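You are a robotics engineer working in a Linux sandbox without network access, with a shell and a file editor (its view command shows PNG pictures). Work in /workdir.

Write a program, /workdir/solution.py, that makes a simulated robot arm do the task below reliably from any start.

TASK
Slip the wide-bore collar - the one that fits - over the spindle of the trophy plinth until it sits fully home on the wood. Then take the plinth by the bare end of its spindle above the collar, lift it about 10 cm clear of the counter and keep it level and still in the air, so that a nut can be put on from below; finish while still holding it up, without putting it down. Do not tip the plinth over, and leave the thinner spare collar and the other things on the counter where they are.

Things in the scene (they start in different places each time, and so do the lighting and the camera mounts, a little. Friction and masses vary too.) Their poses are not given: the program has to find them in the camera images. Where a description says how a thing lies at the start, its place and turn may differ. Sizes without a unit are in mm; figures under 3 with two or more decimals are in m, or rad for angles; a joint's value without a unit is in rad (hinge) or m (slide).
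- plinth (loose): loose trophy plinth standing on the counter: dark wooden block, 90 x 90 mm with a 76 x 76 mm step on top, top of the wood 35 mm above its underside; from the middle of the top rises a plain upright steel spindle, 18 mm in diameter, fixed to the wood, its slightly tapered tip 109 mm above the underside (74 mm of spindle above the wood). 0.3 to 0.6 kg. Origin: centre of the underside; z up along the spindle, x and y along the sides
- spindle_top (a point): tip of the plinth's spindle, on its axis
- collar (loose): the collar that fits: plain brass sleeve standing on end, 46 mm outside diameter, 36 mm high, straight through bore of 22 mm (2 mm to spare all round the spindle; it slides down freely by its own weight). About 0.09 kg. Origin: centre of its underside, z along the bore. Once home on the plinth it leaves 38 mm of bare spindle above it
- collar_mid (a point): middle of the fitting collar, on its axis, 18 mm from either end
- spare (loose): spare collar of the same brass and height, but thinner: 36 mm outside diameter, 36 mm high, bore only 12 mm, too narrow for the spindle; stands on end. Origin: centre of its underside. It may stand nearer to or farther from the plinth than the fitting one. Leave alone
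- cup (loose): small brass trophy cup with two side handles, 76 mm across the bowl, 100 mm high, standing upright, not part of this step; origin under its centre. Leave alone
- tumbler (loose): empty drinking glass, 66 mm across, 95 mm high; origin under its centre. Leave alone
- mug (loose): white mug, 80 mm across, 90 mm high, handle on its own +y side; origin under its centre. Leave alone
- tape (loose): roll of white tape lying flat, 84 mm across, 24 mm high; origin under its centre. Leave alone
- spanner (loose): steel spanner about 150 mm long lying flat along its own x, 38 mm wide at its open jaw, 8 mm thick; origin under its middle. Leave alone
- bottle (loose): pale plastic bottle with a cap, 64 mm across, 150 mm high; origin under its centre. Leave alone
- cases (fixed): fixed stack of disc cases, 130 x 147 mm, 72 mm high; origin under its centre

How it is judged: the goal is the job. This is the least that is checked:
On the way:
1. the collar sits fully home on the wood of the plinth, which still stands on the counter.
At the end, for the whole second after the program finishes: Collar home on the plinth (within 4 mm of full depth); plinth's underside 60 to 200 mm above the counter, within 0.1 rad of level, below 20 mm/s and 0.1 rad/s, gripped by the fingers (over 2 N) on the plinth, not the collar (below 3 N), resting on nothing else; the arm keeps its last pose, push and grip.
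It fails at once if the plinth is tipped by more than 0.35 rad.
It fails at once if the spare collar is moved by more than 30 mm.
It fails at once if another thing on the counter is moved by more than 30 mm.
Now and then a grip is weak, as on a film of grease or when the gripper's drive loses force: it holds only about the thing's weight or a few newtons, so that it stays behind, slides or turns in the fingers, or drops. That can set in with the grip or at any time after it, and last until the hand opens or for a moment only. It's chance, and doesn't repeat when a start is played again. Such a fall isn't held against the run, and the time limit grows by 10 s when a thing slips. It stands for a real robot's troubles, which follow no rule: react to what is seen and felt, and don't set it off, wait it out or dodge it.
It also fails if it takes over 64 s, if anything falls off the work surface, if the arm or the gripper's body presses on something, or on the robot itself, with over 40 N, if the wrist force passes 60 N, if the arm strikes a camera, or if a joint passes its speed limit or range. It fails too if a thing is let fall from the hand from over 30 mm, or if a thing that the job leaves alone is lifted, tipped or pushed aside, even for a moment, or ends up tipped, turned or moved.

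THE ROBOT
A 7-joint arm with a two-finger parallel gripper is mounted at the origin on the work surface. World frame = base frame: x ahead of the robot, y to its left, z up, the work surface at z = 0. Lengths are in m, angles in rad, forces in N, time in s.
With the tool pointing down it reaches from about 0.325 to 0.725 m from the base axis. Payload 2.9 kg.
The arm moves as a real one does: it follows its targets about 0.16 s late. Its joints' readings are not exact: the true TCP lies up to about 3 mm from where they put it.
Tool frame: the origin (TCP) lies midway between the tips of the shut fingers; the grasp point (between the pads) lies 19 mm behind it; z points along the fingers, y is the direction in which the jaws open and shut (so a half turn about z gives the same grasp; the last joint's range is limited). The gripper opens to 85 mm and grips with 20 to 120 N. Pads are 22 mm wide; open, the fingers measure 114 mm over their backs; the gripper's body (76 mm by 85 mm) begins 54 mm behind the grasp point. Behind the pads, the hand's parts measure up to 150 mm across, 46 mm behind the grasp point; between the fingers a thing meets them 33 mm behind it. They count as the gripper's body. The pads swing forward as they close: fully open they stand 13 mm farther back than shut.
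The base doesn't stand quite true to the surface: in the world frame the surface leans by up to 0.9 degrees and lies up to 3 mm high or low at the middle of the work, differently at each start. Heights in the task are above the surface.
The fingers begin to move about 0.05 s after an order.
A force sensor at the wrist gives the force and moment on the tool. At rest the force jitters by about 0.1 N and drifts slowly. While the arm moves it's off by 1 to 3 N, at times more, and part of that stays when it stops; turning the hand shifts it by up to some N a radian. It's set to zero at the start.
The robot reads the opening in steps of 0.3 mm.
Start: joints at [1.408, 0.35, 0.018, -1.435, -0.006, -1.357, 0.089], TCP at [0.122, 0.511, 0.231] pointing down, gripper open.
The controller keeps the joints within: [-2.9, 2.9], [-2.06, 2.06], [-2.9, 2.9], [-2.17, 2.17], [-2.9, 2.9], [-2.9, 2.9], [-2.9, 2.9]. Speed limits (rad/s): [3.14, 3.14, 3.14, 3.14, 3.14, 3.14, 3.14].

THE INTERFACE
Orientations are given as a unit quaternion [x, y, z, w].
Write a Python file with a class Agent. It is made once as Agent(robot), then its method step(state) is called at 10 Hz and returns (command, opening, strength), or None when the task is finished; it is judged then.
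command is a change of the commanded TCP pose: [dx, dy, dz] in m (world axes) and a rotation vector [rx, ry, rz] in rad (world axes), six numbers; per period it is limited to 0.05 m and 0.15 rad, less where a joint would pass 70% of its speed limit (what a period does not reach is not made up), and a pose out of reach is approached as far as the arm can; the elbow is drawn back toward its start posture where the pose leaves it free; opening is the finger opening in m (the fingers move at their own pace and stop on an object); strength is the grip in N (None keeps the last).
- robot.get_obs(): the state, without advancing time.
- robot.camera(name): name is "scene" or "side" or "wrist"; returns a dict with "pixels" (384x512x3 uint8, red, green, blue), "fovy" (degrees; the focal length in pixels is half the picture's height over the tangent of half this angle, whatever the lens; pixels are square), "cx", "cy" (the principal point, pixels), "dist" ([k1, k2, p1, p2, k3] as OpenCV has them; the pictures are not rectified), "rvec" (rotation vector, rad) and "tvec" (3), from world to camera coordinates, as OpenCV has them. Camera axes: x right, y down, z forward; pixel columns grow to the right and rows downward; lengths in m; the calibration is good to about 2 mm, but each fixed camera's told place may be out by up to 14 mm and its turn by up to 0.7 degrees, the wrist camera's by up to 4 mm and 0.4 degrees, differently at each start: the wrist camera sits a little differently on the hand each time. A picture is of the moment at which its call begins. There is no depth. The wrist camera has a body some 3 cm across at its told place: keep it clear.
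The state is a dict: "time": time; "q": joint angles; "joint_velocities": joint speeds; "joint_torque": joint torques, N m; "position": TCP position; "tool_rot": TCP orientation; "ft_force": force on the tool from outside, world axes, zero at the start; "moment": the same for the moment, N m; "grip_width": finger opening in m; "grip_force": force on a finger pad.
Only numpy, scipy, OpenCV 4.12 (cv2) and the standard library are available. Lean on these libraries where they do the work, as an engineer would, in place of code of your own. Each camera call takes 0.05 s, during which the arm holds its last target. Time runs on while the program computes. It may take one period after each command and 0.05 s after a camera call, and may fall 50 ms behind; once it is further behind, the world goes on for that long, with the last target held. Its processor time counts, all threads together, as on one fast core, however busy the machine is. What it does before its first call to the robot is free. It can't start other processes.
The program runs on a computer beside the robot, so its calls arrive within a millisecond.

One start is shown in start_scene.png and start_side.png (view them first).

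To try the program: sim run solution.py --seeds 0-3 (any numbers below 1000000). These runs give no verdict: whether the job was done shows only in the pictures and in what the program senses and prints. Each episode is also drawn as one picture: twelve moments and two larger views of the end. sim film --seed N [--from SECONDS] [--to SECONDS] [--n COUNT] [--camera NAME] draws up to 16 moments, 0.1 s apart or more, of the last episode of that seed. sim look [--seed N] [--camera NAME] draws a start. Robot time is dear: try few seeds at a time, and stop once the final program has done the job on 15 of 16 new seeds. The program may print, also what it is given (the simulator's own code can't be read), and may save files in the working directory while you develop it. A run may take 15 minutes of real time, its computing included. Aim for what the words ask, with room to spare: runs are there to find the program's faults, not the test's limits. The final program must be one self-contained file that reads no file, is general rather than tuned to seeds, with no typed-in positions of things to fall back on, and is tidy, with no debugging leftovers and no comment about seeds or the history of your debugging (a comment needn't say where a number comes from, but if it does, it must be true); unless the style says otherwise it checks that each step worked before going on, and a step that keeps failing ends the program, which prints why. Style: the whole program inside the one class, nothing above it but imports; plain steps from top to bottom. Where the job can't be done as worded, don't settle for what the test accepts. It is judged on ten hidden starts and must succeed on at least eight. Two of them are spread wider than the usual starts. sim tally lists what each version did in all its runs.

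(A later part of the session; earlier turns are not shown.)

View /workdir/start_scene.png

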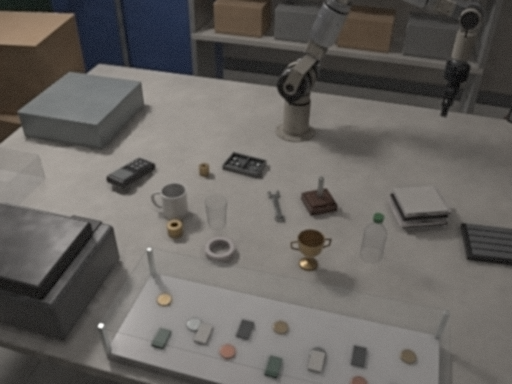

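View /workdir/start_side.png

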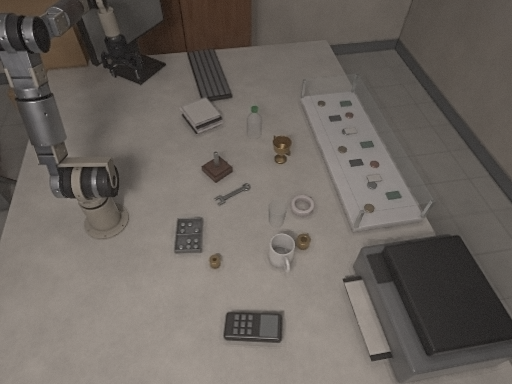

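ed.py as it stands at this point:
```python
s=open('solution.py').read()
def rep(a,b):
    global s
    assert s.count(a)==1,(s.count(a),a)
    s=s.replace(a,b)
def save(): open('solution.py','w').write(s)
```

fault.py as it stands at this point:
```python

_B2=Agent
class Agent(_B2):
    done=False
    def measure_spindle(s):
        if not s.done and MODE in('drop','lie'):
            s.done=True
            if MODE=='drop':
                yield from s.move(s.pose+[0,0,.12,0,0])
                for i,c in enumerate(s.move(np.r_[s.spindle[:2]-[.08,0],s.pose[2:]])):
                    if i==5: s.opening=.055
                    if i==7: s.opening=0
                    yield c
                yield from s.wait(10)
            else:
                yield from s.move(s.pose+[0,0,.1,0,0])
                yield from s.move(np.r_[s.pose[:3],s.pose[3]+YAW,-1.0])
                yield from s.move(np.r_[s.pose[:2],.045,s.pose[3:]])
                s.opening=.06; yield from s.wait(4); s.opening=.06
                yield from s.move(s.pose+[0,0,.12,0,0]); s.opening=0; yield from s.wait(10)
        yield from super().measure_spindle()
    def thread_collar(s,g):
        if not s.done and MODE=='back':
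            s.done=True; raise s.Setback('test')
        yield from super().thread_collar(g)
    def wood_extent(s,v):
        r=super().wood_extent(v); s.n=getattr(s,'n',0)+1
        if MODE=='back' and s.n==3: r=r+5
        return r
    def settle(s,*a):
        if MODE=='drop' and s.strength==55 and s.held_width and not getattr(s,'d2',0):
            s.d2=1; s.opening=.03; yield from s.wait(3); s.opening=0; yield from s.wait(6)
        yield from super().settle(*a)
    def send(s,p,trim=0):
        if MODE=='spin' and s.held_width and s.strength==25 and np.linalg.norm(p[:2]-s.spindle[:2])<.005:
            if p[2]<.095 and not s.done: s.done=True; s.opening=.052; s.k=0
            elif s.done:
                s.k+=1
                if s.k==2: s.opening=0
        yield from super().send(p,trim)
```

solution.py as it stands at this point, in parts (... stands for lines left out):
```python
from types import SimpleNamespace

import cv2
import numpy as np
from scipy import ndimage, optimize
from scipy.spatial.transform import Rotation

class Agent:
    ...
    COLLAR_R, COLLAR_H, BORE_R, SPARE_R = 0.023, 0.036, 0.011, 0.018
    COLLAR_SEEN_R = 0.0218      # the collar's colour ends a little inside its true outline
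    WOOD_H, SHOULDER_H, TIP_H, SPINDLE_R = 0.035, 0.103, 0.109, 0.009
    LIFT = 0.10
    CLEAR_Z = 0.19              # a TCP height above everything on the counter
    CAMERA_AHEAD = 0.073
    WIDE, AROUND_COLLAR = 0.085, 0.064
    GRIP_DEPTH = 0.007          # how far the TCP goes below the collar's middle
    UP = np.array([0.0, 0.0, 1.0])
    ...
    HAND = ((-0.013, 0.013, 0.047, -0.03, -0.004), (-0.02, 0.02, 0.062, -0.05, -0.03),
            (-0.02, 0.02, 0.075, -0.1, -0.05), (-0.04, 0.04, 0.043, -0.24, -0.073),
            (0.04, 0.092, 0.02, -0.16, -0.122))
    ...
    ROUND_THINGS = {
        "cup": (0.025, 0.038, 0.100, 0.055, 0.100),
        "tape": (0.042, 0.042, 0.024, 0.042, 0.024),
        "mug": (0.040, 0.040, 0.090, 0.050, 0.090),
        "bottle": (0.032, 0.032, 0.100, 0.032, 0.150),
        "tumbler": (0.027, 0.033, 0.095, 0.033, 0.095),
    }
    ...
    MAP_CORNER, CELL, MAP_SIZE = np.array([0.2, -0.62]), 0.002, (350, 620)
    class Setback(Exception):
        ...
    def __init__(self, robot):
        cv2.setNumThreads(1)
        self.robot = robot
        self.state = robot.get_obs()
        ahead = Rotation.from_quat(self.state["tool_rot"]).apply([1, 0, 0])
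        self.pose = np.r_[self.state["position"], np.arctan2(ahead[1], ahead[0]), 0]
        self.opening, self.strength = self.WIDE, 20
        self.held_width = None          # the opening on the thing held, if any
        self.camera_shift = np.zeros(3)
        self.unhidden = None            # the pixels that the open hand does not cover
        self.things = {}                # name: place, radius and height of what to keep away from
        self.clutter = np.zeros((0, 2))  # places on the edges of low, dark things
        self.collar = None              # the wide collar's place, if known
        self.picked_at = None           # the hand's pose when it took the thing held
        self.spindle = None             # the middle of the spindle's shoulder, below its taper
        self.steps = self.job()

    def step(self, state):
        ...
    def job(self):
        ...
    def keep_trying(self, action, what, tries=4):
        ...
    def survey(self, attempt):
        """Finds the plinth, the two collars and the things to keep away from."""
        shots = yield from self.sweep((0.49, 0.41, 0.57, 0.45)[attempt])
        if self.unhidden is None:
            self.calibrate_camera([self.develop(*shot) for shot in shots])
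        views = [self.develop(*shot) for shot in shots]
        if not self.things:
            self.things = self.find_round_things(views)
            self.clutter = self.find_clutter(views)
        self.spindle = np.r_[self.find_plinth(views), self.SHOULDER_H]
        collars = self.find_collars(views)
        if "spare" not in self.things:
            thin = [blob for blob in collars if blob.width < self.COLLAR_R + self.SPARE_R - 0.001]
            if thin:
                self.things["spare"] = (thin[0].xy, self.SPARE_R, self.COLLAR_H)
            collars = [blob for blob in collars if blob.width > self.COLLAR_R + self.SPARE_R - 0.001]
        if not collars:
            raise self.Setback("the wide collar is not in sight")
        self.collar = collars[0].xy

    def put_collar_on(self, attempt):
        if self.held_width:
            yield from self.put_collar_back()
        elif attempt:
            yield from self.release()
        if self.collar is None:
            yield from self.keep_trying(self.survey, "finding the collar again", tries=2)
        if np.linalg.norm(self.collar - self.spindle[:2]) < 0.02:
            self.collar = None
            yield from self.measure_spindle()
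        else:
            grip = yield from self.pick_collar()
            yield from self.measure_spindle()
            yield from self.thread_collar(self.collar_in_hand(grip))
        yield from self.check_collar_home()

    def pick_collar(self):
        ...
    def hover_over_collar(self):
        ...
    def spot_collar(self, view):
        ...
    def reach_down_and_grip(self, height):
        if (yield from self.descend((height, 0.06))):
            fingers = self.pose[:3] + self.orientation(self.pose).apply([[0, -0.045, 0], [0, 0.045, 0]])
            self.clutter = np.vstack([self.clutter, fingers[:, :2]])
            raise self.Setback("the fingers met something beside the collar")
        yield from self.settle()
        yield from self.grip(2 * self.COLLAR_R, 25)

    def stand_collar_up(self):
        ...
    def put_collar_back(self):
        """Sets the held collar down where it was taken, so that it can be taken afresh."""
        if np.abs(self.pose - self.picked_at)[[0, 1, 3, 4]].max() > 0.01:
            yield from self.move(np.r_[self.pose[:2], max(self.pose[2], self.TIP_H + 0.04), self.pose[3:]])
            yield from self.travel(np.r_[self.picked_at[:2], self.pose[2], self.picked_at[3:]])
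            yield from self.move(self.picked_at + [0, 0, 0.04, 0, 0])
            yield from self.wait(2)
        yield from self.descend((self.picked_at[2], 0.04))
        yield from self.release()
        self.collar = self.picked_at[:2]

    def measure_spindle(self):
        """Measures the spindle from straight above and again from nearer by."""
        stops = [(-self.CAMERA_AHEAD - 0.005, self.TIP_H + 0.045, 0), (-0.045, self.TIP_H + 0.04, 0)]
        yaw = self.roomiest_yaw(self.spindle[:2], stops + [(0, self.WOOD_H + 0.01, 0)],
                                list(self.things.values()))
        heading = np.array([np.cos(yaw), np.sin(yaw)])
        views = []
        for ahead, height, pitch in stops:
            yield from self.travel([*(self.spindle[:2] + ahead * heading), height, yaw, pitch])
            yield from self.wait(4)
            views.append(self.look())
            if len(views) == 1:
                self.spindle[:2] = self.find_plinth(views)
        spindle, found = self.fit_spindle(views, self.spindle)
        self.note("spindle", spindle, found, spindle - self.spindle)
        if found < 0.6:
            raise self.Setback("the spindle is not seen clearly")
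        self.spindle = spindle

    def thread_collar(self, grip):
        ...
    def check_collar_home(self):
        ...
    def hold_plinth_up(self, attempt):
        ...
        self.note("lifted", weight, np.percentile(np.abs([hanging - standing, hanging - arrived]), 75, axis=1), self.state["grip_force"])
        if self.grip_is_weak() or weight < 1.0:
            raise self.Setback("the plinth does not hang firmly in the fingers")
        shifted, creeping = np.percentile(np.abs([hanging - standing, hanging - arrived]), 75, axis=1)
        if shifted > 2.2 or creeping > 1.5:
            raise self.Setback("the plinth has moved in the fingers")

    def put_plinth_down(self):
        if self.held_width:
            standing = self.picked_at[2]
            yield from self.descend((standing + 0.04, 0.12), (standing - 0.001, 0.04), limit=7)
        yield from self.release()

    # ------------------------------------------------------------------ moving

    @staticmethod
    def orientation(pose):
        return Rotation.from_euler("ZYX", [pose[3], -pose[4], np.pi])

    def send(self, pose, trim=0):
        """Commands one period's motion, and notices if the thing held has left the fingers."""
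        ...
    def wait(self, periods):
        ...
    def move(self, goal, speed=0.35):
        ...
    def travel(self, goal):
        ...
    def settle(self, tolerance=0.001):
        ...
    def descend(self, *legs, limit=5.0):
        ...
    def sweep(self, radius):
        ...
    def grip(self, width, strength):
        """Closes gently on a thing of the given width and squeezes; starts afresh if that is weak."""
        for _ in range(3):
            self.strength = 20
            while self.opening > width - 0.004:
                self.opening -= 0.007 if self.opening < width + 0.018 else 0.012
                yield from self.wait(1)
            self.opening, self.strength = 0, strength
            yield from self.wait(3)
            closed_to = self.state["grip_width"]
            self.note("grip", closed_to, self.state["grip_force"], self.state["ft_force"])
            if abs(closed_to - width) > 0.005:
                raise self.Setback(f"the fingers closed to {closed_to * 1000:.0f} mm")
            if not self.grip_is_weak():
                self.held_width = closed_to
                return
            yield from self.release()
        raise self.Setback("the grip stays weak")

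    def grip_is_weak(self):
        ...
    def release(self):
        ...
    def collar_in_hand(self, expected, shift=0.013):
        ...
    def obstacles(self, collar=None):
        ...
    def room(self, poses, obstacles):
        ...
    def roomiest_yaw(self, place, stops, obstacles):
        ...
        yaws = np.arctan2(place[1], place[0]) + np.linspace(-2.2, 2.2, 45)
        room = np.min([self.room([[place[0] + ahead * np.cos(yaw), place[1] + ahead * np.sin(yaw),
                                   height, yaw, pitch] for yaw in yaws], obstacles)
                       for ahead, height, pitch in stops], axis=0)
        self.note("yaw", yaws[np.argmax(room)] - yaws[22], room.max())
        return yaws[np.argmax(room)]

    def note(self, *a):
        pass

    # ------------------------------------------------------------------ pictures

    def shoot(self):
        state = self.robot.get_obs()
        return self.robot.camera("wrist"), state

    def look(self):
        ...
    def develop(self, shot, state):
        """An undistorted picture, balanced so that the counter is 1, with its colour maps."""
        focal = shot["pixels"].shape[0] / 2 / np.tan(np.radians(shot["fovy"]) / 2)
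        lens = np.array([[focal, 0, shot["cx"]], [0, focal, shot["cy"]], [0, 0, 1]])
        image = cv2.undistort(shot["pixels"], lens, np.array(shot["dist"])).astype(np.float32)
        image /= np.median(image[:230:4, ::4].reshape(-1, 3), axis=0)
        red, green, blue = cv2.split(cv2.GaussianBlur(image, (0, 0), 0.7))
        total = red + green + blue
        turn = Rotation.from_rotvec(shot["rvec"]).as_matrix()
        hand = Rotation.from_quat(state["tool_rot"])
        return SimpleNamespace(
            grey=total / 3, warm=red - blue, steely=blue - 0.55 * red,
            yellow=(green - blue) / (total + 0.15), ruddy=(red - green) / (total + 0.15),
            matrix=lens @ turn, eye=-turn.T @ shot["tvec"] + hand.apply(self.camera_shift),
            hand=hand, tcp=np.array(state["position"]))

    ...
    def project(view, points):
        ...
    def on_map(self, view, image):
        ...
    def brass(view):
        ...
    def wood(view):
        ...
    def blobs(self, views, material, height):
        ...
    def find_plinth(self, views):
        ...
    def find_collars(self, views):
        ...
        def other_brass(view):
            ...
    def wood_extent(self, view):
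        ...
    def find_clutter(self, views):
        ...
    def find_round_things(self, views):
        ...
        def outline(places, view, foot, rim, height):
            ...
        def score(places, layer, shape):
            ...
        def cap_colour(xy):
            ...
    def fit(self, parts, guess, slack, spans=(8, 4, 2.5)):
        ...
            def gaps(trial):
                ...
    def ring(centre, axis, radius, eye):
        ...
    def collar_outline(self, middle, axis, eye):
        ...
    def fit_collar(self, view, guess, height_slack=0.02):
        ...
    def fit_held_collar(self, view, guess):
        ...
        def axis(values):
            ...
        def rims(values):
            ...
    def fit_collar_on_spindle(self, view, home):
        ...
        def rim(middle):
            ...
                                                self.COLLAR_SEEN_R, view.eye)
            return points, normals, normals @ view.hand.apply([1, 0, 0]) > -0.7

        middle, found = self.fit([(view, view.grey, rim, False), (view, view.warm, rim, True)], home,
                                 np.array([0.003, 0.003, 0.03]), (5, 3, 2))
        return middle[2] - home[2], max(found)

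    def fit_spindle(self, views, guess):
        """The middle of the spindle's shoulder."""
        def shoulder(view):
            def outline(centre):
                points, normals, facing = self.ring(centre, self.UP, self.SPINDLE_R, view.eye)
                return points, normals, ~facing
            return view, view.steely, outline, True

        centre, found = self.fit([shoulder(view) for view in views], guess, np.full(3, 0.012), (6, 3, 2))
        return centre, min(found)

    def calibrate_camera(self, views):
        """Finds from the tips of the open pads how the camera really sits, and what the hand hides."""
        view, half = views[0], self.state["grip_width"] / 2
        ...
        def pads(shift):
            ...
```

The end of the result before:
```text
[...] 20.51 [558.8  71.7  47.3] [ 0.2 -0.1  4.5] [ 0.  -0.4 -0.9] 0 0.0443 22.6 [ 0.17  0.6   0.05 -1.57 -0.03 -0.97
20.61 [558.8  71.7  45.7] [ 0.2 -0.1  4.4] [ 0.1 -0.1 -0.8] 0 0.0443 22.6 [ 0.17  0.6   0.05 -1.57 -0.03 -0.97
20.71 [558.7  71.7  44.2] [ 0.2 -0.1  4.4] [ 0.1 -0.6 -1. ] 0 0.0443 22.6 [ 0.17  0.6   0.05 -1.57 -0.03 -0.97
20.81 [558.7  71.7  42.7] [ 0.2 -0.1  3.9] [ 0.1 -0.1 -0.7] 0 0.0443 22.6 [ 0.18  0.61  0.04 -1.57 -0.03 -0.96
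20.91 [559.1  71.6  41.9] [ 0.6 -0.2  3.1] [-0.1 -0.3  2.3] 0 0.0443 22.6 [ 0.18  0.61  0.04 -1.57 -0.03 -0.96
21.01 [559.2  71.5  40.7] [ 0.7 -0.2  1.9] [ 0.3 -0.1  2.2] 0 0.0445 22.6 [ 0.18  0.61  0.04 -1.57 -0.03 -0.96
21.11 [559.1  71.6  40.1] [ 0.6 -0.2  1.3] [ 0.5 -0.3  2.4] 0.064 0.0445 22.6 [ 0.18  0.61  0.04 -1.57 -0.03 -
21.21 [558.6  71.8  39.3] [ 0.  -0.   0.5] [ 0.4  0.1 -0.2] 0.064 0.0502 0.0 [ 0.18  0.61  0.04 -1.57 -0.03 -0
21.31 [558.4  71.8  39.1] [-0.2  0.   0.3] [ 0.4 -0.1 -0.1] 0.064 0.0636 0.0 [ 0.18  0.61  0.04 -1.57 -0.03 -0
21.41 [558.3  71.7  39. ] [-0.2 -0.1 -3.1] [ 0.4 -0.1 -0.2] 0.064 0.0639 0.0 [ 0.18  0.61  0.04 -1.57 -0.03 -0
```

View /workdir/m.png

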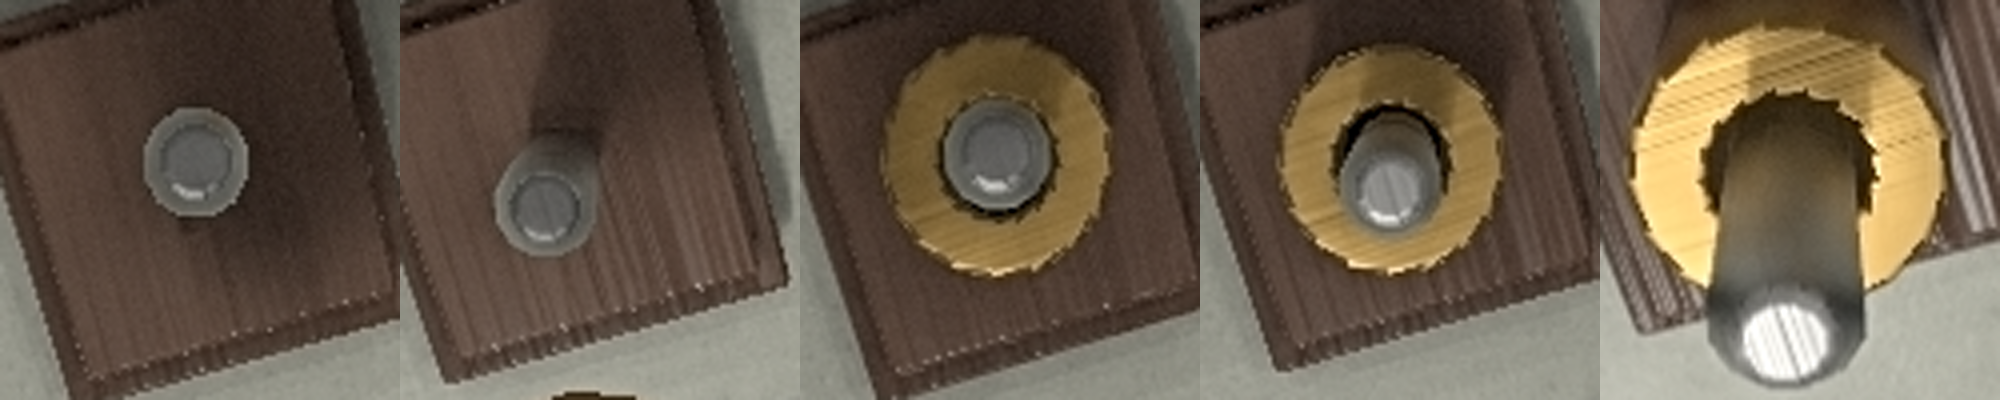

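```bash
cd /workdir; python3 - <<'E'
import ed
from ed import *
rep("steely=blue - 0.55 * red,","steely=np.clip(blue - 0.55 * red, 0, 0.35),")
rep("self.spindle = None             #","self.spindle = self.SHOULDER_H * self.UP    #")
rep("self.spindle = np.r_[self.find_plinth(views), self.SHOULDER_H]","self.spindle[:2] = self.find_plinth(views)")
rep('''            self.collar = None
            yield from self.measure_spindle()
''','''            self.collar = None
            yield from self.measure_spindle(bare=False)
''')
rep('''            yield from self.measure_spindle()
            yield from self.thread''','''            yield from self.measure_spindle(bare=True)
            yield from self.thread''')
rep('''            yield from self.measure_spindle()
            yield from self.check''','''            yield from self.measure_spindle(bare=False)
            yield from self.check''')
rep('''    def measure_spindle(self):
        """Measures the spindle from straight above and again from nearer by."""''','''    def measure_spindle(self, bare):
        """Measures the spindle's place from straight above and, while it is bare, its height from aside."""''')
rep("for ahead, height, pitch in stops:\n            yield","for ahead, height, pitch in stops if bare else stops[:1]:\n            yield")
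rep("self.fit_spindle(views, self.spindle)","self.fit_spindle(views, self.spindle, 0.012 if bare else 0.0002)")
rep("def fit_spindle(self, views, guess):","def fit_spindle(self, views, guess, height_slack):")
rep("centre, found = self.fit([shoulder(view) for view in views], guess, np.full(3, 0.012), (6, 3, 2))",
    "slack = np.array([0.008, 0.008, height_slack])\n        centre, found = self.fit([shoulder(view) for view in views], guess, slack, (6, 3, 2))")
a=ed.s.index("    def put_plinth_down"); b=ed.s.index("    # ------------------------------------------------------------------ moving")
ed.s=ed.s[:a]+'''    def put_plinth_down(self):
        """Sets the plinth down, slowly over the stretch by which it may have slid, and lets go."""
        if self.held_width:
            self.strength, standing = 30, self.picked_at[2]
            with contextlib.suppress(self.Setback):
                yield from self.descend((standing + 0.035, 0.1), (standing - 0.001, 0.025), limit=7)
        yield from self.release()

'''+ed.s[b:]
rep("from types import","import contextlib\nfrom types import")
rep("self.grip(2 * self.COLLAR_R, 25)","self.grip(2 * self.COLLAR_R, 20)")
rep("self.descend((height, 0.06))","self.descend((height, 0.045))")
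rep("self.descend((self.picked_at[2], 0.04))","self.descend((self.picked_at[2], 0.03))")
save()
E
cat > dev8.py <<'E'
import pickle,glob,cv2,numpy as np
np.set_printoptions(suppress=True,linewidth=200,precision=1)
from solution import Agent
class Rb:
    def get_obs(s): return st0
for f in sorted(glob.glob('old/r_*')+glob.glob('data/r_*')):
    L,tr,th,col,sp,sh=pickle.load(open(f,'rb')); st0=L[0][1]
    a=Agent(Rb()); a.calibrate_camera([a.develop(*x) for x in L[:9]]); 
    V=[a.develop(*x) for x in L[9:]]; out=[]
    for i,v in enumerate(V):
        if abs(v.tcp[2]-.156)<.008 and np.linalg.norm(v.eye[:2]-sp[:2])<.02:
            g=np.r_[a.find_plinth([v]),.103]
            if .04<tr[np.searchsorted([s['time'] for s,_,_ in tr],L[9+i][1]['time'])][0]['grip_width']<.05:
                r,q=a.fit_spindle(V[i:i+2],g,.012); out+=['bare',r*1e3,round(float(q),2)]; z=r[2]
            else:
                r,q=a.fit_spindle([v],np.r_[g[:2],z],.0002); out+=['on',r*1e3,round(float(q),2)]
    print(f,sp*1e3,*out)
E
python3 dev8.py
```

```text
data/r_16493287.pkl [581.7 241.  104.5] bare [582.3 241.  104.9] 1.0 on [581.6 240.8 104.8] 1.0
data/r_16569034.pkl [434.5 205.9 102.7] bare [434.5 205.9 102.8] 1.0
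data/r_16573586.pkl [414.1 170.  102.2] bare [414.1 170.  102.1] 1.0
data/r_16580107.pkl [417.  115.1  99.1] bare [417.  115.1  99. ] 1.0
data/r_16617591.pkl [557.5  71.9  90.2] bare [557.9  71.9  99.3] 1.0 on [557.   71.8  99.3] 1.0 on [557.1  71.7  99.3] 1.0
data/r_16629501.pkl [553.4 250.4  99.8] bare [553.4 250.4  99.8] 1.0
data/r_16630338.pkl [472.5  76.  103.2] bare [472.5  76.  103.3] 1.0
old/r_15127220.pkl [502.1 175.8 100.2] bare [502.1 175.8 100.2] 1.0
old/r_15130858.pkl [609.1 186.5 103.5] bare [609.1 186.4 103.8] 1.0
old/r_15131539.pkl [538.3 288.7  99.6] bare [538.2 288.6  99.8] 1.0
old/r_15135901.pkl [657.9  89.2 102.7] bare [657.9  89.2 102.8] 1.0
old/r_15531027.pkl [446.6 151.8 100.2] bare [446.6 151.8 100.3] 1.0
old/r_15533498.pkl [549.5 248.  102.5] bare [549.5 248.  102.6] 1.0
old/r_15541734.pkl [484.1 234.5  99.4] bare [484.1 234.5  99.3] 1.0
old/r_15542494.pkl [426.3  46.8 105.1] bare [426.3  46.8 105.1] 1.0
old/r_15568978.pkl [433.1  80.4 103. ] bare [433.1  80.5 103. ] 1.0
old/r_15572530.pkl [424.8  34.5 103.7] bare [424.8  34.5 103.8] 1.0
old/r_15680824.pkl [426.3  46.8 105. ] bare [426.3  46.8 105. ] 1.0
old/r_15686176.pkl [509.5 164.  105.4] bare [509.5 164.  105.4] 1.0
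old/r_15692098.pkl [440.7  77.3  99.3] bare [440.7  77.3  99.3] 1.0
old/r_15789931.pkl [511.2 166.6 103. ]
old/r_15903363.pkl [440.7  76.9  99.4] bare [440.7  77.3  99.3] 1.0 bare [440.6  77.2  99.2] 1.0 on [440.8  76.8  99.2] 1.0
old/r_15979351.pkl [426.   48.5 103. ]
old/r_16219000.pkl [443.3  80.5 100.1] bare [440.6  77.2  99.2] 1.0 on [443.3  80.4  99.2] 1.0
old/r_16326781.pkl [426.9  47.9 106.2] bare [426.9  48.  106. ] 1.0
```

```bash
cd /workdir; cp solution.py noted.py; python3 - <<'E'
import re
s=open('solution.py').read()
s=s.replace("    def note(self, *a):\n        pass\n\n","")
s=re.sub(r"^ *self\.note\(.*\n","",s,flags=re.M)
open('solution.py','w').write(s)
E
cat solution.py; awk 'length>112' solution.py; python3 -m pyflakes solution.py
```

```text
import contextlib
from types import SimpleNamespace

import cv2
import numpy as np
from scipy import ndimage, optimize
from scipy.spatial.transform import Rotation


class Agent:
    """Slips the wide collar over the plinth's spindle, then holds the plinth up by the spindle.

    The steps are generators that yield one command per control period. A hand pose is
    [x, y, z, yaw, pitch]: the TCP, the heading of the camera's side of the hand, and the lean of
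    the fingers toward that side. Everything is found with the wrist camera.
    """

    COLLAR_R, COLLAR_H, BORE_R, SPARE_R = 0.023, 0.036, 0.011, 0.018
    COLLAR_SEEN_R = 0.0218      # the collar's colour ends a little inside its true outline
    WOOD_H, SHOULDER_H, TIP_H, SPINDLE_R = 0.035, 0.103, 0.109, 0.009
    LIFT = 0.10
    CLEAR_Z = 0.19              # a TCP height above everything on the counter
    CAMERA_AHEAD = 0.073
    WIDE, AROUND_COLLAR = 0.085, 0.064
    GRIP_DEPTH = 0.007          # how far the TCP goes below the collar's middle
    UP = np.array([0.0, 0.0, 1.0])
    # Fingers, knuckles, body and camera as boxes in the tool frame: x from, x to, half y, z from, z to.
    HAND = ((-0.013, 0.013, 0.047, -0.03, -0.004), (-0.02, 0.02, 0.062, -0.05, -0.03),
            (-0.02, 0.02, 0.075, -0.1, -0.05), (-0.04, 0.04, 0.043, -0.24, -0.073),
            (0.04, 0.092, 0.02, -0.16, -0.122))
    # Round things to keep away from: radius at the foot, radius and height at the rim,
    # and the radius and height to avoid, handles and cap included.
    ROUND_THINGS = {
        "cup": (0.025, 0.038, 0.100, 0.055, 0.100),
        "tape": (0.042, 0.042, 0.024, 0.042, 0.024),
        "mug": (0.040, 0.040, 0.090, 0.050, 0.090),
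        "bottle": (0.032, 0.032, 0.100, 0.032, 0.150),
        "tumbler": (0.027, 0.033, 0.095, 0.033, 0.095),
    }
    # The map of the counter: its corner, its cell size, and its cells along x and y.
    MAP_CORNER, CELL, MAP_SIZE = np.array([0.2, -0.62]), 0.002, (350, 620)

    class Setback(Exception):
        """A step did not work; it may be tried again."""

    def __init__(self, robot):
        cv2.setNumThreads(1)
        self.robot = robot
        self.state = robot.get_obs()
        ahead = Rotation.from_quat(self.state["tool_rot"]).apply([1, 0, 0])
        self.pose = np.r_[self.state["position"], np.arctan2(ahead[1], ahead[0]), 0]
        self.opening, self.strength = self.WIDE, 20
        self.held_width = None          # the opening on the thing held, if any
        self.camera_shift = np.zeros(3)
        self.unhidden = None            # the pixels that the open hand does not cover
        self.things = {}                # name: place, radius and height of what to keep away from
        self.clutter = np.zeros((0, 2))  # places on the edges of low, dark things
        self.collar = None              # the wide collar's place, if known
        self.picked_at = None           # the hand's pose when it took the thing held
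        self.spindle = self.SHOULDER_H * self.UP    # the middle of the spindle's shoulder, below its taper
        self.steps = self.job()

    def step(self, state):
        self.state = state
        try:
            return next(self.steps, None)
        except self.Setback as reason:
            print(f"Giving up: {reason}.")
            return None

    # ------------------------------------------------------------------ the job

    def job(self):
        yield from self.keep_trying(self.survey, "finding the plinth and the collar")
        yield from self.keep_trying(self.put_collar_on, "putting the collar on")
        yield from self.keep_trying(self.hold_plinth_up, "lifting the plinth")
        print("Done: the collar is home and the plinth is held up by its spindle.")

    def keep_trying(self, action, what, tries=4):
        for attempt in range(tries):
            try:
                return (yield from action(attempt))
            except self.Setback as reason:
                print(f"{self.state['time']:.1f} s, {what}: {reason}.")
        raise self.Setback(f"{what} failed {tries} times")

    def survey(self, attempt):
        """Finds the plinth, the two collars and the things to keep away from."""
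        shots = yield from self.sweep((0.49, 0.41, 0.57, 0.45)[attempt])
        if self.unhidden is None:
            self.calibrate_camera([self.develop(*shot) for shot in shots])
        views = [self.develop(*shot) for shot in shots]
        if not self.things:
            self.things = self.find_round_things(views)
            self.clutter = self.find_clutter(views)
        self.spindle[:2] = self.find_plinth(views)
        collars = self.find_collars(views)
        if "spare" not in self.things:
            thin = [blob for blob in collars if blob.width < self.COLLAR_R + self.SPARE_R - 0.001]
            if thin:
                self.things["spare"] = (thin[0].xy, self.SPARE_R, self.COLLAR_H)
            collars = [blob for blob in collars if blob.width > self.COLLAR_R + self.SPARE_R - 0.001]
        if not collars:
            raise self.Setback("the wide collar is not in sight")
        self.collar = collars[0].xy

    def put_collar_on(self, attempt):
        if self.held_width:
            yield from self.put_collar_back()
        elif attempt:
            yield from self.release()
        if self.collar is None:
            yield from self.keep_trying(self.survey, "finding the collar again", tries=2)
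        if np.linalg.norm(self.collar - self.spindle[:2]) < 0.02:
            self.collar = None
            yield from self.measure_spindle(bare=False)
        else:
            grip = yield from self.pick_collar()
            yield from self.measure_spindle(bare=True)
            yield from self.thread_collar(self.collar_in_hand(grip))
        yield from self.check_collar_home()

    def pick_collar(self):
        """Takes the collar from above and returns where its middle is in the tool frame."""
        middle, standing = yield from self.hover_over_collar()
        if not standing:
            yield from self.stand_collar_up()
            middle, standing = yield from self.hover_over_collar()
        yield from self.move([*middle[:2], middle[2] + 0.045, *self.pose[3:]])
        yield from self.settle(0.002)
        middle, found = self.fit_collar(self.look(), middle)
        if found < 0.7:
            raise self.Setback("the collar is not seen standing on end")
        yield from self.move([*middle[:2], middle[2] + 0.035, *self.pose[3:]])
        yield from self.reach_down_and_grip(middle[2] - self.GRIP_DEPTH)
        self.picked_at = self.pose
        grip = self.collar_in_hand([0, 0, -self.GRIP_DEPTH])
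        yield from self.move(self.pose + [0, 0, 0.02, 0, 0])
        yield from self.wait(1)
        if self.grip_is_weak():
            raise self.Setback("the grip has gone weak")
        return self.collar_in_hand(grip, shift=0.004)

    def hover_over_collar(self):
        """Looks at the collar from above; returns its middle and whether it stands on end."""
        stop = (0, self.COLLAR_H / 2 - self.GRIP_DEPTH, 0)
        yaw = self.roomiest_yaw(self.collar, [stop], self.obstacles(self.collar))
        self.opening = self.AROUND_COLLAR
        yield from self.travel([*self.collar, self.TIP_H + 0.025, yaw, 0])
        yield from self.wait(3)
        view = self.look()
        place = self.spot_collar(view).xy
        floor = self.WOOD_H if np.linalg.norm(place - self.spindle[:2]) < 0.055 else 0
        place = view.eye[:2] + (place - view.eye[:2]) * (1 - floor / view.eye[2])
        middle, found = self.fit_collar(view, [*place, floor + self.COLLAR_H / 2], height_slack=0.004)
        return middle, found > 0.68

    def spot_collar(self, view):
        """The patch of brass at the collar's last known place."""
        near = [blob for blob in self.find_collars([view]) if np.linalg.norm(blob.xy - self.collar) < 0.05]
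        self.collar = near[0].xy if near else None
        if not near:
            raise self.Setback("the collar is not where it was")
        return near[0]

    def reach_down_and_grip(self, height):
        if (yield from self.descend((height, 0.045))):
            fingers = self.pose[:3] + self.orientation(self.pose).apply([[0, -0.045, 0], [0, 0.045, 0]])
            self.clutter = np.vstack([self.clutter, fingers[:, :2]])
            raise self.Setback("the fingers met something beside the collar")
        yield from self.settle()
        yield from self.grip(2 * self.COLLAR_R, 20)

    def stand_collar_up(self):
        """Takes a fallen collar with the hand leaning one way and sets it down leaning the other."""
        behind = self.collar - self.CAMERA_AHEAD * np.array([np.cos(self.pose[3]), np.sin(self.pose[3])])
        yield from self.travel([*behind, self.CLEAR_Z, *self.pose[3:]])
        yield from self.wait(3)
        blob = self.spot_collar(self.look())
        if blob.width > 0.93 * blob.length:
            return
        obstacles, height = self.obstacles(blob.xy), self.COLLAR_R - 0.005
        poses = [[*blob.xy, height, blob.heading + turn, pitch]
                 for turn in (-np.pi, 0, np.pi) for pitch in (-0.5, -0.3, 0.3, 0.5)]
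        room = self.room(poses, obstacles)
        if room.max() < -0.01:
            raise self.Setback("there is no room to take the fallen collar")
        taking = np.array(poses[room.argmax()])
        pitch = taking[4] - np.copysign(1.1, taking[4])
        yaw = self.roomiest_yaw(blob.xy, [(0, height, pitch)], obstacles)
        yield from self.move(np.r_[blob.xy, self.CLEAR_Z, taking[3:]])
        yield from self.move(taking + [0, 0, 0.05, 0, 0])
        yield from self.reach_down_and_grip(height)
        self.picked_at = np.r_[blob.xy, height, yaw, pitch]
        yield from self.put_collar_back()

    def put_collar_back(self):
        """Sets the held collar down where it was taken, so that it can be taken afresh."""
        if np.abs(self.pose - self.picked_at)[[0, 1, 3, 4]].max() > 0.01:
            yield from self.move(np.r_[self.pose[:2], max(self.pose[2], self.TIP_H + 0.04), self.pose[3:]])
            yield from self.travel(np.r_[self.picked_at[:2], self.pose[2], self.picked_at[3:]])
            yield from self.move(self.picked_at + [0, 0, 0.04, 0, 0])
            yield from self.wait(2)
        yield from self.descend((self.picked_at[2], 0.03))
        yield from self.release()
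        self.collar = self.picked_at[:2]

    def measure_spindle(self, bare):
        """Measures the spindle's place from straight above and, while it is bare, its height from aside."""
        stops = [(-self.CAMERA_AHEAD - 0.005, self.TIP_H + 0.045, 0), (-0.045, self.TIP_H + 0.04, 0)]
        yaw = self.roomiest_yaw(self.spindle[:2], stops + [(0, self.WOOD_H + 0.01, 0)],
                                list(self.things.values()))
        heading = np.array([np.cos(yaw), np.sin(yaw)])
        views = []
        for ahead, height, pitch in stops if bare else stops[:1]:
            yield from self.travel([*(self.spindle[:2] + ahead * heading), height, yaw, pitch])
            yield from self.wait(4)
            views.append(self.look())
            if len(views) == 1:
                self.spindle[:2] = self.find_plinth(views)
        spindle, found = self.fit_spindle(views, self.spindle, 0.012 if bare else 0.0002)
        if found < 0.6:
            raise self.Setback("the spindle is not seen clearly")
        self.spindle = spindle

    def thread_collar(self, grip):
        """Lowers the collar over the spindle until it meets the wood, and lets go."""
        underside = self.orientation(self.pose).apply(grip + [0, 0, self.COLLAR_H / 2])
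        on_tip = self.spindle + (self.TIP_H - self.SHOULDER_H) * self.UP - underside
        home = on_tip[2] - (self.TIP_H - self.WOOD_H)
        yield from self.move([*on_tip[:2], on_tip[2] + 0.014, *self.pose[3:]])
        yield from self.settle(0.0007)
        self.collar_in_hand(grip)
        touched = yield from self.descend((on_tip[2] - 0.012, 0.025), (home + 0.012, 0.06),
                                          (home - 0.004, 0.015))
        if touched and self.state["position"][2] > home + 0.022:
            raise self.Setback("the collar stuck on the way down")
        yield from self.release()
        self.collar = None

    def check_collar_home(self):
        """Brings the open fingers beside the bare end of the spindle and looks at the collar."""
        home = self.spindle + (self.WOOD_H + self.COLLAR_H / 2 - self.SHOULDER_H) * self.UP
        height = home[2] + self.COLLAR_H / 2 + 0.007
        yield from self.move([*self.spindle[:2], max(height, self.pose[2]), *self.pose[3:]])
        if self.pose[2] > height and (yield from self.descend((height, 0.08))):
            raise self.Setback("the fingers met something beside the spindle")
        yield from self.settle()
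        gap, found = self.fit_collar_on_spindle(self.look(), home)
        if found < 0.5 or gap > 0.007:
            raise self.Setback("the collar is not seen home on the wood")

    def hold_plinth_up(self, attempt):
        if attempt:
            yield from self.put_plinth_down()
            yield from self.measure_spindle(bare=False)
            yield from self.check_collar_home()
        unloaded = self.state["ft_force"][2]
        yield from self.grip(2 * self.SPINDLE_R, 55)
        self.picked_at = self.pose
        standing = self.wood_extent(self.look())
        for command in self.move(self.pose + [0, 0, self.LIFT, 0, 0], speed=0.12):
            yield command
            if self.grip_is_weak():
                raise self.Setback("the grip has gone weak")
        yield from self.settle(0.002)
        arrived = self.wood_extent(self.look())
        yield from self.wait(3)
        hanging = self.wood_extent(self.look())
        weight = unloaded - self.state["ft_force"][2]
        if self.grip_is_weak() or weight < 1.0:
            raise self.Setback("the plinth does not hang firmly in the fingers")
        shifted, creeping = np.percentile(np.abs([hanging - standing, hanging - arrived]), 75, axis=1)
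        if shifted > 2.2 or creeping > 1.5:
            raise self.Setback("the plinth has moved in the fingers")

    def put_plinth_down(self):
        """Sets the plinth down, slowly over the stretch by which it may have slid, and lets go."""
        if self.held_width:
            self.strength, standing = 30, self.picked_at[2]
            with contextlib.suppress(self.Setback):
                yield from self.descend((standing + 0.035, 0.1), (standing - 0.001, 0.025), limit=7)
        yield from self.release()

    # ------------------------------------------------------------------ moving

    @staticmethod
    def orientation(pose):
        return Rotation.from_euler("ZYX", [pose[3], -pose[4], np.pi])

    def send(self, pose, trim=0):
        """Commands one period's motion, and notices if the thing held has left the fingers."""
        turn = self.orientation(pose) * self.orientation(self.pose).inv()
< truncated lines 294-503 >
... np.ones(len(pixels))] @ np.linalg.inv(view.matrix).T
                points = view.eye[:2] + rays[:, :2] / rays[:, 2:] * (height - view.eye[2])
                centre, sides, degrees = cv2.minAreaRect(np.float32(points))
                across = np.radians(degrees - 90 * (sides[1] < sides[0]))
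                found.append(SimpleNamespace(xy=np.array(centre), width=min(sides), length=max(sides),
                                             heading=across, slant=np.linalg.norm(centre - view.eye[:2])))
        return sorted(found, key=lambda blob: blob.slant)

    def find_plinth(self, views):
        for blob in self.blobs(views, self.wood, 0.025):
            if blob.width > 0.075 and blob.length < 0.115 and np.hypot(*blob.xy) < 0.8:
                return blob.xy
        raise self.Setback("the plinth is not in sight")

    def find_collars(self, views):
        """Each collar-sized piece of brass within reach, the cup and the known spare left out."""
        known = [(self.things["cup"][0], *self.ROUND_THINGS["cup"][:3])]
        if "spare" in self.things:
            known.append((self.things["spare"][0], self.SPARE_R, self.SPARE_R, self.COLLAR_H))

        def other_brass(view):
            mask = np.uint8(self.brass(view))
            for place, foot, rim, height in known:
                if np.linalg.norm(place - view.eye[:2]) < view.eye[2]:
                    rings = [self.ring(np.r_[place, z], self.UP, radius + 0.003, view.eye)[0]
                             for z, radius in ((0, foot), (height, rim))]
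                    cv2.fillConvexPoly(mask, cv2.convexHull(np.int32(self.project(view, np.vstack(rings)))), 0)
            return mask

        found = []
        for blob in self.blobs(views, other_brass, 0.022):
            if 0.028 < blob.width < 0.06 and blob.length < 0.08 and np.hypot(*blob.xy) < 0.78:
                same = [other for other in found if np.linalg.norm(other.xy - blob.xy) < 0.03]
                if not same:
                    found.append(blob)
                elif blob.slant < 0.2:
                    same[0].width = max(same[0].width, blob.width)      # it may have been partly hidden
        return found

    def wood_extent(self, view):
        """How far, in pixels, the wood ahead of the fingers reaches in each of several directions."""
        mask = cv2.morphologyEx(np.uint8(self.wood(view)), cv2.MORPH_OPEN, np.ones((5, 5)))
        mask[int(self.project(view, view.tcp[None] + view.hand.apply([0.018, 0, 0]))[0, 1]):] = 0
        labels, count = ndimage.label(mask)
        if not count:
            raise self.Setback("the plinth is not in sight")
        rows, columns = np.nonzero(labels == np.bincount(labels.ravel())[1:].argmax() + 1)
        angles = np.linspace(0, np.pi, 13)[:, None]
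        return (columns * np.cos(angles) - rows * np.sin(angles)).max(axis=1)

    def find_clutter(self, views):
        """Places on the counter where most of the views show a sharp, dark edge."""
        seen = edged = 0
        for view in views:
            darkest, lightest = (extreme(view.grey, np.ones((5, 5))) for extreme in (cv2.erode, cv2.dilate))
            seen += self.on_map(view, self.unhidden)
            edged += self.on_map(view, self.unhidden & (darkest < 0.55) & (lightest - darkest > 0.25))
        return self.MAP_CORNER + np.argwhere((edged > 0.7 * seen + 0.1)[::3, ::3])[:, ::-1] * 3 * self.CELL

    def find_round_things(self, views):
        """Places each round thing where its outline best matches the edges in all the views."""
        maps = []
        for view in views:
            seen = self.on_map(view, self.unhidden) > 0.99
            layers = []
            for channel, faint in ((view.yellow, 0.012), (view.grey, 0.006)):
                flat = self.on_map(view, channel)
                slope = (cv2.Sobel(flat, -1, 1, 0) + 1j * cv2.Sobel(flat, -1, 0, 1)) / 8
                edges = slope ** 2 / (np.abs(slope) ** 2 + faint ** 2)
                layers.append(ndimage.gaussian_filter(edges, 0.8) * seen)
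            bold = ndimage.maximum_filter(self.brass(view) | self.wood(view) | (view.grey < 0.3), 7)
            layers[1][self.on_map(view, bold) > 0.5] = 0
            maps.append(layers + [seen])

        def outline(places, view, foot, rim, height):
            """Map cells and normals, as complex numbers, of the rim, the foot and the two sides."""
            eye, places = complex(*view.eye[:2]), places[:, None]
            zoom = view.eye[2] / (view.eye[2] - height)
            top = eye + (places - eye) * zoom
            lean = np.exp(1j * np.angle(top - places))
            split = np.arccos(np.clip((foot - rim * zoom) / (np.abs(top - places) + 1e-6), -1, 1))
            around = lean * np.exp(2j * np.pi * np.arange(16) / 16)
            below = -lean * np.exp(1j * (np.pi - split) * np.linspace(-0.9, 0.9, 8))
            sides = lean * np.exp(1j * split * np.repeat([-1, 1], 4))
            part = np.tile([0.2, 0.4, 0.6, 0.8], 2)
            points = np.hstack([top + rim * zoom * around, places + foot * below,
                                (places + foot * sides) * (1 - part) + (top + rim * zoom * sides) * part])
            return (points - complex(*self.MAP_CORNER)) / self.CELL, np.hstack([around, below, sides])

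        def score(places, layer, shape):
            match, weight = np.zeros(len(places)), np.full(len(places), 30.0)
            for view, layers in zip(views, maps):
                near = np.abs(places - complex(*view.eye[:2])) < 0.33
                cells, normals = outline(places[near], view, *shape)
                index = (np.clip(cells.imag + 0.5, 0, self.MAP_SIZE[1] - 1).astype(int),
                         np.clip(cells.real + 0.5, 0, self.MAP_SIZE[0] - 1).astype(int))
                match[near] += np.real(layers[layer][index] * np.conj(normals ** 2)).sum(axis=1)
                weight[near] += layers[2][index].sum(axis=1)
            return match / weight

        def cap_colour(xy):
            tints = []
            for view in views:
                pixel = self.project(view, np.array([[*xy, 0.145]])).T[::-1]
                if ndimage.map_coordinates(self.unhidden, pixel, order=0):
                    tints.append(abs(ndimage.map_coordinates(view.ruddy, pixel, order=0)[0]))
            return np.median(tints) if tints else 0.02

        grid = (np.arange(0.3, 0.84, 0.008)[:, None] + 1j * np.arange(-0.55, 0.55, 0.008)).ravel()
        nearby = (np.arange(-4, 5, 2)[:, None] + 1j * np.arange(-4, 5, 2)).ravel() * 0.001
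        places = {}
        for name, sizes in self.ROUND_THINGS.items():
            layer, shape = (0 if name == "cup" else 1), sizes[:3]
            likely = (grid[np.argsort(score(grid, layer, shape))[-40:], None] + nearby).ravel()
            best = likely[score(likely, layer, shape).argmax()]
            places[name] = np.array([best.real, best.imag])
            grid = grid[np.abs(grid - best) > shape[1] + 0.025]
            for view, layers in zip(views, maps):
                cells = outline(np.array([best]), view, *shape)[0][0]
                covered = np.zeros(layers[2].shape, np.uint8)
                cv2.fillConvexPoly(covered, cv2.convexHull(np.int32(np.c_[cells.real, cells.imag])), 1)
                layers[1][cv2.dilate(covered, np.ones((5, 5))) > 0] = 0
        # The glass and the bottle's body look alike; the cap tells them apart.
        places["tumbler"], places["bottle"] = sorted((places["tumbler"], places["bottle"]), key=cap_colour)
        return {name: (xy, *self.ROUND_THINGS[name][3:]) for name, xy in places.items()}

    # ------------------------------------------------------------------ fitting outlines

    def fit(self, parts, guess, slack, spans=(8, 4, 2.5)):
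        """Moves a model until its outlines lie on edges in the pictures.

        Each part is (view, image, outline, falling). outline(values) gives points, their outward
        normals and which of them show; falling says that the image must get darker outward. slack
        is how far each value may be from its guess, spans how many pixels each round searches.
        Returns the values and, for each part, the share of its outline that was found.
        """
        values = guess = np.array(guess, float)
        for span in spans:
            steps = np.arange(-span, span + 0.01, 0.25)
            matches = []
            for view, image, outline, falling in parts:
                points, normals, shown = outline(values)
                pixels = self.project(view, points[shown])
                across = self.project(view, (points + 1e-4 * normals)[shown]) - pixels
                across /= np.linalg.norm(across, axis=1, keepdims=True)
                lines = pixels[:, None] + steps[:, None] * across[:, None]
                profiles = ndimage.map_coordinates(image, lines.T[::-1], order=1, mode="nearest").T
                slope = ndimage.gaussian_filter1d(profiles, 2, order=1, mode="nearest") / 0.25
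                steep = -slope if falling else np.abs(slope)
                edges = pixels + steps[steep.argmax(axis=1), None] * across
                matches.append((view, outline, shown, edges, across, steep.max(axis=1) > 0.012))

            def gaps(trial):
                return [np.sum((self.project(view, outline(trial)[0][shown]) - edges) * across, axis=1)[clear]
                        for view, outline, shown, edges, across, clear in matches]

            scaled = optimize.least_squares(lambda x: np.concatenate(gaps(guess + x * slack) + [x]),
                                            np.clip((values - guess) / slack, -0.99, 0.99), bounds=(-1, 1),
                                            method="dogbox", loss="cauchy", f_scale=span / 4, max_nfev=8).x
            values = guess + scaled * slack
        return values, [np.sum(np.abs(gap) < 1.2) / max(1, match[2].sum())
                        for gap, match in zip(gaps(values), matches)]

    @staticmethod
    def ring(centre, axis, radius, eye):
        """Points and normals of a circle, and where a wall through it would face the eye."""
        first = np.cross(axis, [0.48, 0.6, 0.64])
        first /= np.linalg.norm(first)
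        angles = np.linspace(0, 2 * np.pi, 48, endpoint=False)[:, None]
        normals = np.cos(angles) * first + np.sin(angles) * np.cross(axis, first)
        return centre + radius * normals, normals, normals @ (eye - centre) > radius

    def collar_outline(self, middle, axis, eye):
        """The collar's two rims and its wall, each shown where it borders on the background."""
        points, normals, facing = self.ring(middle, axis, self.COLLAR_SEEN_R, eye)
        half = self.COLLAR_H / 2
        along = np.linspace(-half, half, 6)
        grazing = facing != np.roll(facing, 1)
        shown = [facing != (-axis @ (eye - middle) > half), *[grazing] * 4,
                 facing != (axis @ (eye - middle) > half)]
        return np.vstack([points + d * axis for d in along]), np.tile(normals, (6, 1)), np.hstack(shown)

    def fit_collar(self, view, guess, height_slack=0.02):
        """The middle of the collar standing on end."""
        part = (view, view.warm, lambda middle: self.collar_outline(middle, self.UP, view.eye), True)
        middle, (found,) = self.fit([part], guess, np.array([0.02, 0.02, height_slack]))
        return middle, found

    def fit_held_collar(self, view, guess):
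        """The middle of the held collar and how far it has turned between the pads."""
        back, ahead = view.hand.apply([[0, 0, -1], [1, 0, 0]])

        def axis(values):
            return np.cos(values[3]) * back + np.sin(values[3]) * ahead

        def rims(values):
            top = values[:3] + axis(values) * self.COLLAR_H / 2
            points, normals, facing = self.ring(top, axis(values), self.COLLAR_SEEN_R, view.eye)
            return (np.vstack([points, top + self.BORE_R * normals]), np.vstack([normals, normals]),
                    np.r_[facing, np.ones(len(facing), bool)])

        parts = [(view, view.warm, lambda v: self.collar_outline(v[:3], axis(v), view.eye), True),
                 (view, view.grey, rims, False)]
        slack = np.array([0.02, 0.02, 0.02, 0.6])
        values, found = self.fit(parts, [*guess, 0], slack)
        for tilt in (-0.3, 0.3):
            turned, found_turned = self.fit(parts, [*guess, tilt], slack)
            if abs(turned[3]) > 0.2 and sum(found_turned) > sum(found) + 0.1:
                values, found = turned, found_turned
        return values[:3], values[3], found[0]

    def fit_collar_on_spindle(self, view, home):
        """How far the collar stands above its home, from the part of its top rim that shows."""
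        def rim(middle):
            points, normals, facing = self.ring(middle + self.COLLAR_H / 2 * self.UP, self.UP,
                                                self.COLLAR_SEEN_R, view.eye)
            return points, normals, normals @ view.hand.apply([1, 0, 0]) > -0.7

        middle, found = self.fit([(view, view.grey, rim, False), (view, view.warm, rim, True)], home,
                                 np.array([0.003, 0.003, 0.03]), (5, 3, 2))
        return middle[2] - home[2], max(found)

    def fit_spindle(self, views, guess, height_slack):
        """The middle of the spindle's shoulder."""
        def shoulder(view):
            def outline(centre):
                points, normals, facing = self.ring(centre, self.UP, self.SPINDLE_R, view.eye)
                return points, normals, ~facing
            return view, view.steely, outline, True

        slack = np.array([0.008, 0.008, height_slack])
        centre, found = self.fit([shoulder(view) for view in views], guess, slack, (6, 3, 2))
        return centre, min(found)

    def calibrate_camera(self, views):
        """Finds from the tips of the open pads how the camera really sits, and what the hand hides."""
        view, half = views[0], self.state["grip_width"] / 2
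        backdrop = np.percentile([each.grey for each in views], 75, axis=0)
        points, normals = [], []
        for side in (-1, 1):
            for along in np.linspace(0, 1, 8):
                points += [[0.011, side * (half + 0.001 + 0.005 * along), -0.013],
                           [0.008 - 0.016 * along, side * half, -0.013]]
                normals += [[1, 0, 0], [0, -side, 0]]

        def pads(shift):
            return (view.tcp + view.hand.apply(points - shift), view.hand.apply(normals),
                    np.ones(len(points), bool))

        shift, (found,) = self.fit([(view, -np.clip(backdrop, 0.4, 1), pads, True)], np.zeros(3),
                                   np.full(3, 0.02), (14, 10, 5, 2.5))
        if found < 0.7:
            raise self.Setback("the finger pads are not seen clearly")
        dark = ndimage.maximum_filter(backdrop < 0.6, 5)
        labels = ndimage.label(dark)[0]
        hand = np.isin(labels, labels[-5][dark[-5]])
        self.camera_shift, self.unhidden = shift, ndimage.binary_erosion(~hand, iterations=3)
```

```bash
cd /workdir; python3 - <<'E'
import ed
from ed import *
a=ed.s.index("        self.held_width = None          #"); b=ed.s.index("        self.steps = self.job()")
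ed.s=ed.s[:a]+'''        self.held_width = None                      # the opening on the thing held, if any
        self.picked_at = None                       # the hand's pose when it took that thing
        self.camera_shift = np.zeros(3)             # the camera's true place less its told one, tool frame
        self.unhidden = None                        # the pixels that the open hand does not cover
        self.things = {}                            # name: place, radius and height of what to avoid
        self.clutter = np.zeros((0, 2))             # places on the edges of low, dark things
        self.collar = None                          # the wide collar's place, if known
        self.spindle = self.SHOULDER_H * self.UP    # the spindle's shoulder, where its taper begins
'''+ed.s[b:]
rep("    UP = np.array","    GENTLE, FIRM = 20, 55       # grips for the collar and for the plinth\n    UP = np.array")
rep("self.WIDE, 20","self.WIDE, self.GENTLE")
rep("self.COLLAR_R, 20)","self.COLLAR_R, self.GENTLE)")
rep("self.SPINDLE_R, 55)","self.SPINDLE_R, self.FIRM)")
rep("            self.strength = 20\n","            self.strength = self.GENTLE\n")
rep("np.cross(axis, [0.48, 0.6, 0.64])","np.cross(axis, [0.48, 0.6, 0.64])       # any direction off the axis will do")
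rep('''    def put_collar_on(self, attempt):
''','''    def put_collar_on(self, attempt):
        """Gets the collar home, from wherever an earlier attempt has left it."""
''')
rep('''    def hold_plinth_up(self, attempt):
''','''    def hold_plinth_up(self, attempt):
        """Lifts the plinth by the spindle and checks that it hangs as it stood, and still."""
''')
rep('''    def reach_down_and_grip(self, height):
''','''    def reach_down_and_grip(self, height):
        """Lowers the fingers around the collar and closes them; remembers anything that they meet."""
''')
rep("        if blob.width > 0.93 * blob.length:\n","        if blob.width > 0.93 * blob.length:     # round from above, so on end after all\n")
rep('''            thin = [blob for blob in collars if blob.width < self.COLLAR_R + self.SPARE_R - 0.001]
''','''            midway = self.COLLAR_SEEN_R + self.SPARE_R
            thin = [blob for blob in collars if blob.width < midway]
''')
rep("blob.width > self.COLLAR_R + self.SPARE_R - 0.001]","blob.width >= midway]")
rep("midway = self.COLLAR_SEEN_R + self.SPARE_R","midway = self.COLLAR_SEEN_R + self.SPARE_R + 0.0005")
rep("midway = self.COLLAR_SEEN_R + self.SPARE_R + 0.0005","midway = self.COLLAR_R + self.SPARE_R - 0.0005")
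save()
E
sed -i 's/def measure_spindle(s):/def measure_spindle(s,bare):/; s/super().measure_spindle()/super().measure_spindle(bare)/' fault.py
(cat solution.py hook.py fault.py; echo "MODE='back'") > devf.py; sim run devf.py --seeds 33; sim run solution.py --seeds 100-107
```

```text
seed 33: ran (51.75 s, 0.8 s of it while the program computed)
  peaks (forces smoothed over 0.04 s; joint_speed as a share of its limit): {'wrist_N': 9.25, 'joint_speed': 0.31}
  printed:
    15.9 s, putting the collar on: test.
    40.2 s, lifting the plinth: the plinth has moved in the fingers.
    Done: the collar is home and the plinth is held up by its spindle.
    /workdir/data/r_16910512.pkl
seed 33 drawn, picture: /workdir/pics/film_37_33.png
1 run
seed 100: ran (29.9 s, 0.65 s of it while the program computed)
  peaks (forces smoothed over 0.04 s; joint_speed as a share of its limit): {'wrist_N': 17.22, 'joint_speed': 0.4}
  printed:
    Done: the collar is home and the plinth is held up by its spindle.
seed 101: ran (25.72 s, 0.78 s of it while the program computed)
  peaks (forces smoothed over 0.04 s; joint_speed as a share of its limit): {'wrist_N': 12.6, 'joint_speed': 0.18}
  printed:
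    Done: the collar is home and the plinth is held up by its spindle.
seed 102: ran (25.07 s, 0.72 s of it while the program computed)
  peaks (forces smoothed over 0.04 s; joint_speed as a share of its limit): {'wrist_N': 16.86, 'joint_speed': 0.2}
  printed:
    Done: the collar is home and the plinth is held up by its spindle.
seed 103: ran (27.07 s, 0.82 s of it while the program computed)
  peaks (forces smoothed over 0.04 s; joint_speed as a share of its limit): {'wrist_N': 9.01, 'joint_speed': 0.42}
  printed:
    Done: the collar is home and the plinth is held up by its spindle.
seed 104: ran (26.22 s, 0.68 s of it while the program computed)
  peaks (forces smoothed over 0.04 s; joint_speed as a share of its limit): {'wrist_N': 9.09, 'joint_speed': 0.18}
  printed:
    Done: the collar is home and the plinth is held up by its spindle.
seed 105: ran (27.01 s, 0.86 s of it while the program computed)
  peaks (forces smoothed over 0.04 s; joint_speed as a share of its limit): {'wrist_N': 17.65, 'joint_speed': 0.3}
  printed:
    Done: the collar is home and the plinth is held up by its spindle.
seed 106: ran (33.82 s, 0.82 s of it while the program computed)
  peaks (forces smoothed over 0.04 s; joint_speed as a share of its limit): {'wrist_N': 20.87, 'joint_speed': 0.29}
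  printed:
    24.5 s, lifting the plinth: the grip has gone weak.
    Done: the collar is home and the plinth is held up by its spindle.
seed 107: ran (26.81 s, 0.76 s of it while the program computed)
  peaks (forces smoothed over 0.04 s; joint_speed as a share of its limit): {'wrist_N': 9.56, 'joint_speed': 0.23}
  printed:
    Done: the collar is home and the plinth is held up by its spindle.
seed 100 drawn, picture: /workdir/pics/film_45_100.png
seed 101 drawn, picture: /workdir/pics/film_45_101.png
seed 102 drawn, picture: /workdir/pics/film_45_102.png
seed 103 drawn, picture: /workdir/pics/film_45_103.png
seed 104 drawn, picture: /workdir/pics/film_45_104.png
seed 105 drawn, picture: /workdir/pics/film_45_105.png
seed 106 drawn, picture: /workdir/pics/film_45_106.png
seed 107 drawn, picture: /workdir/pics/film_45_107.png
8 run
```

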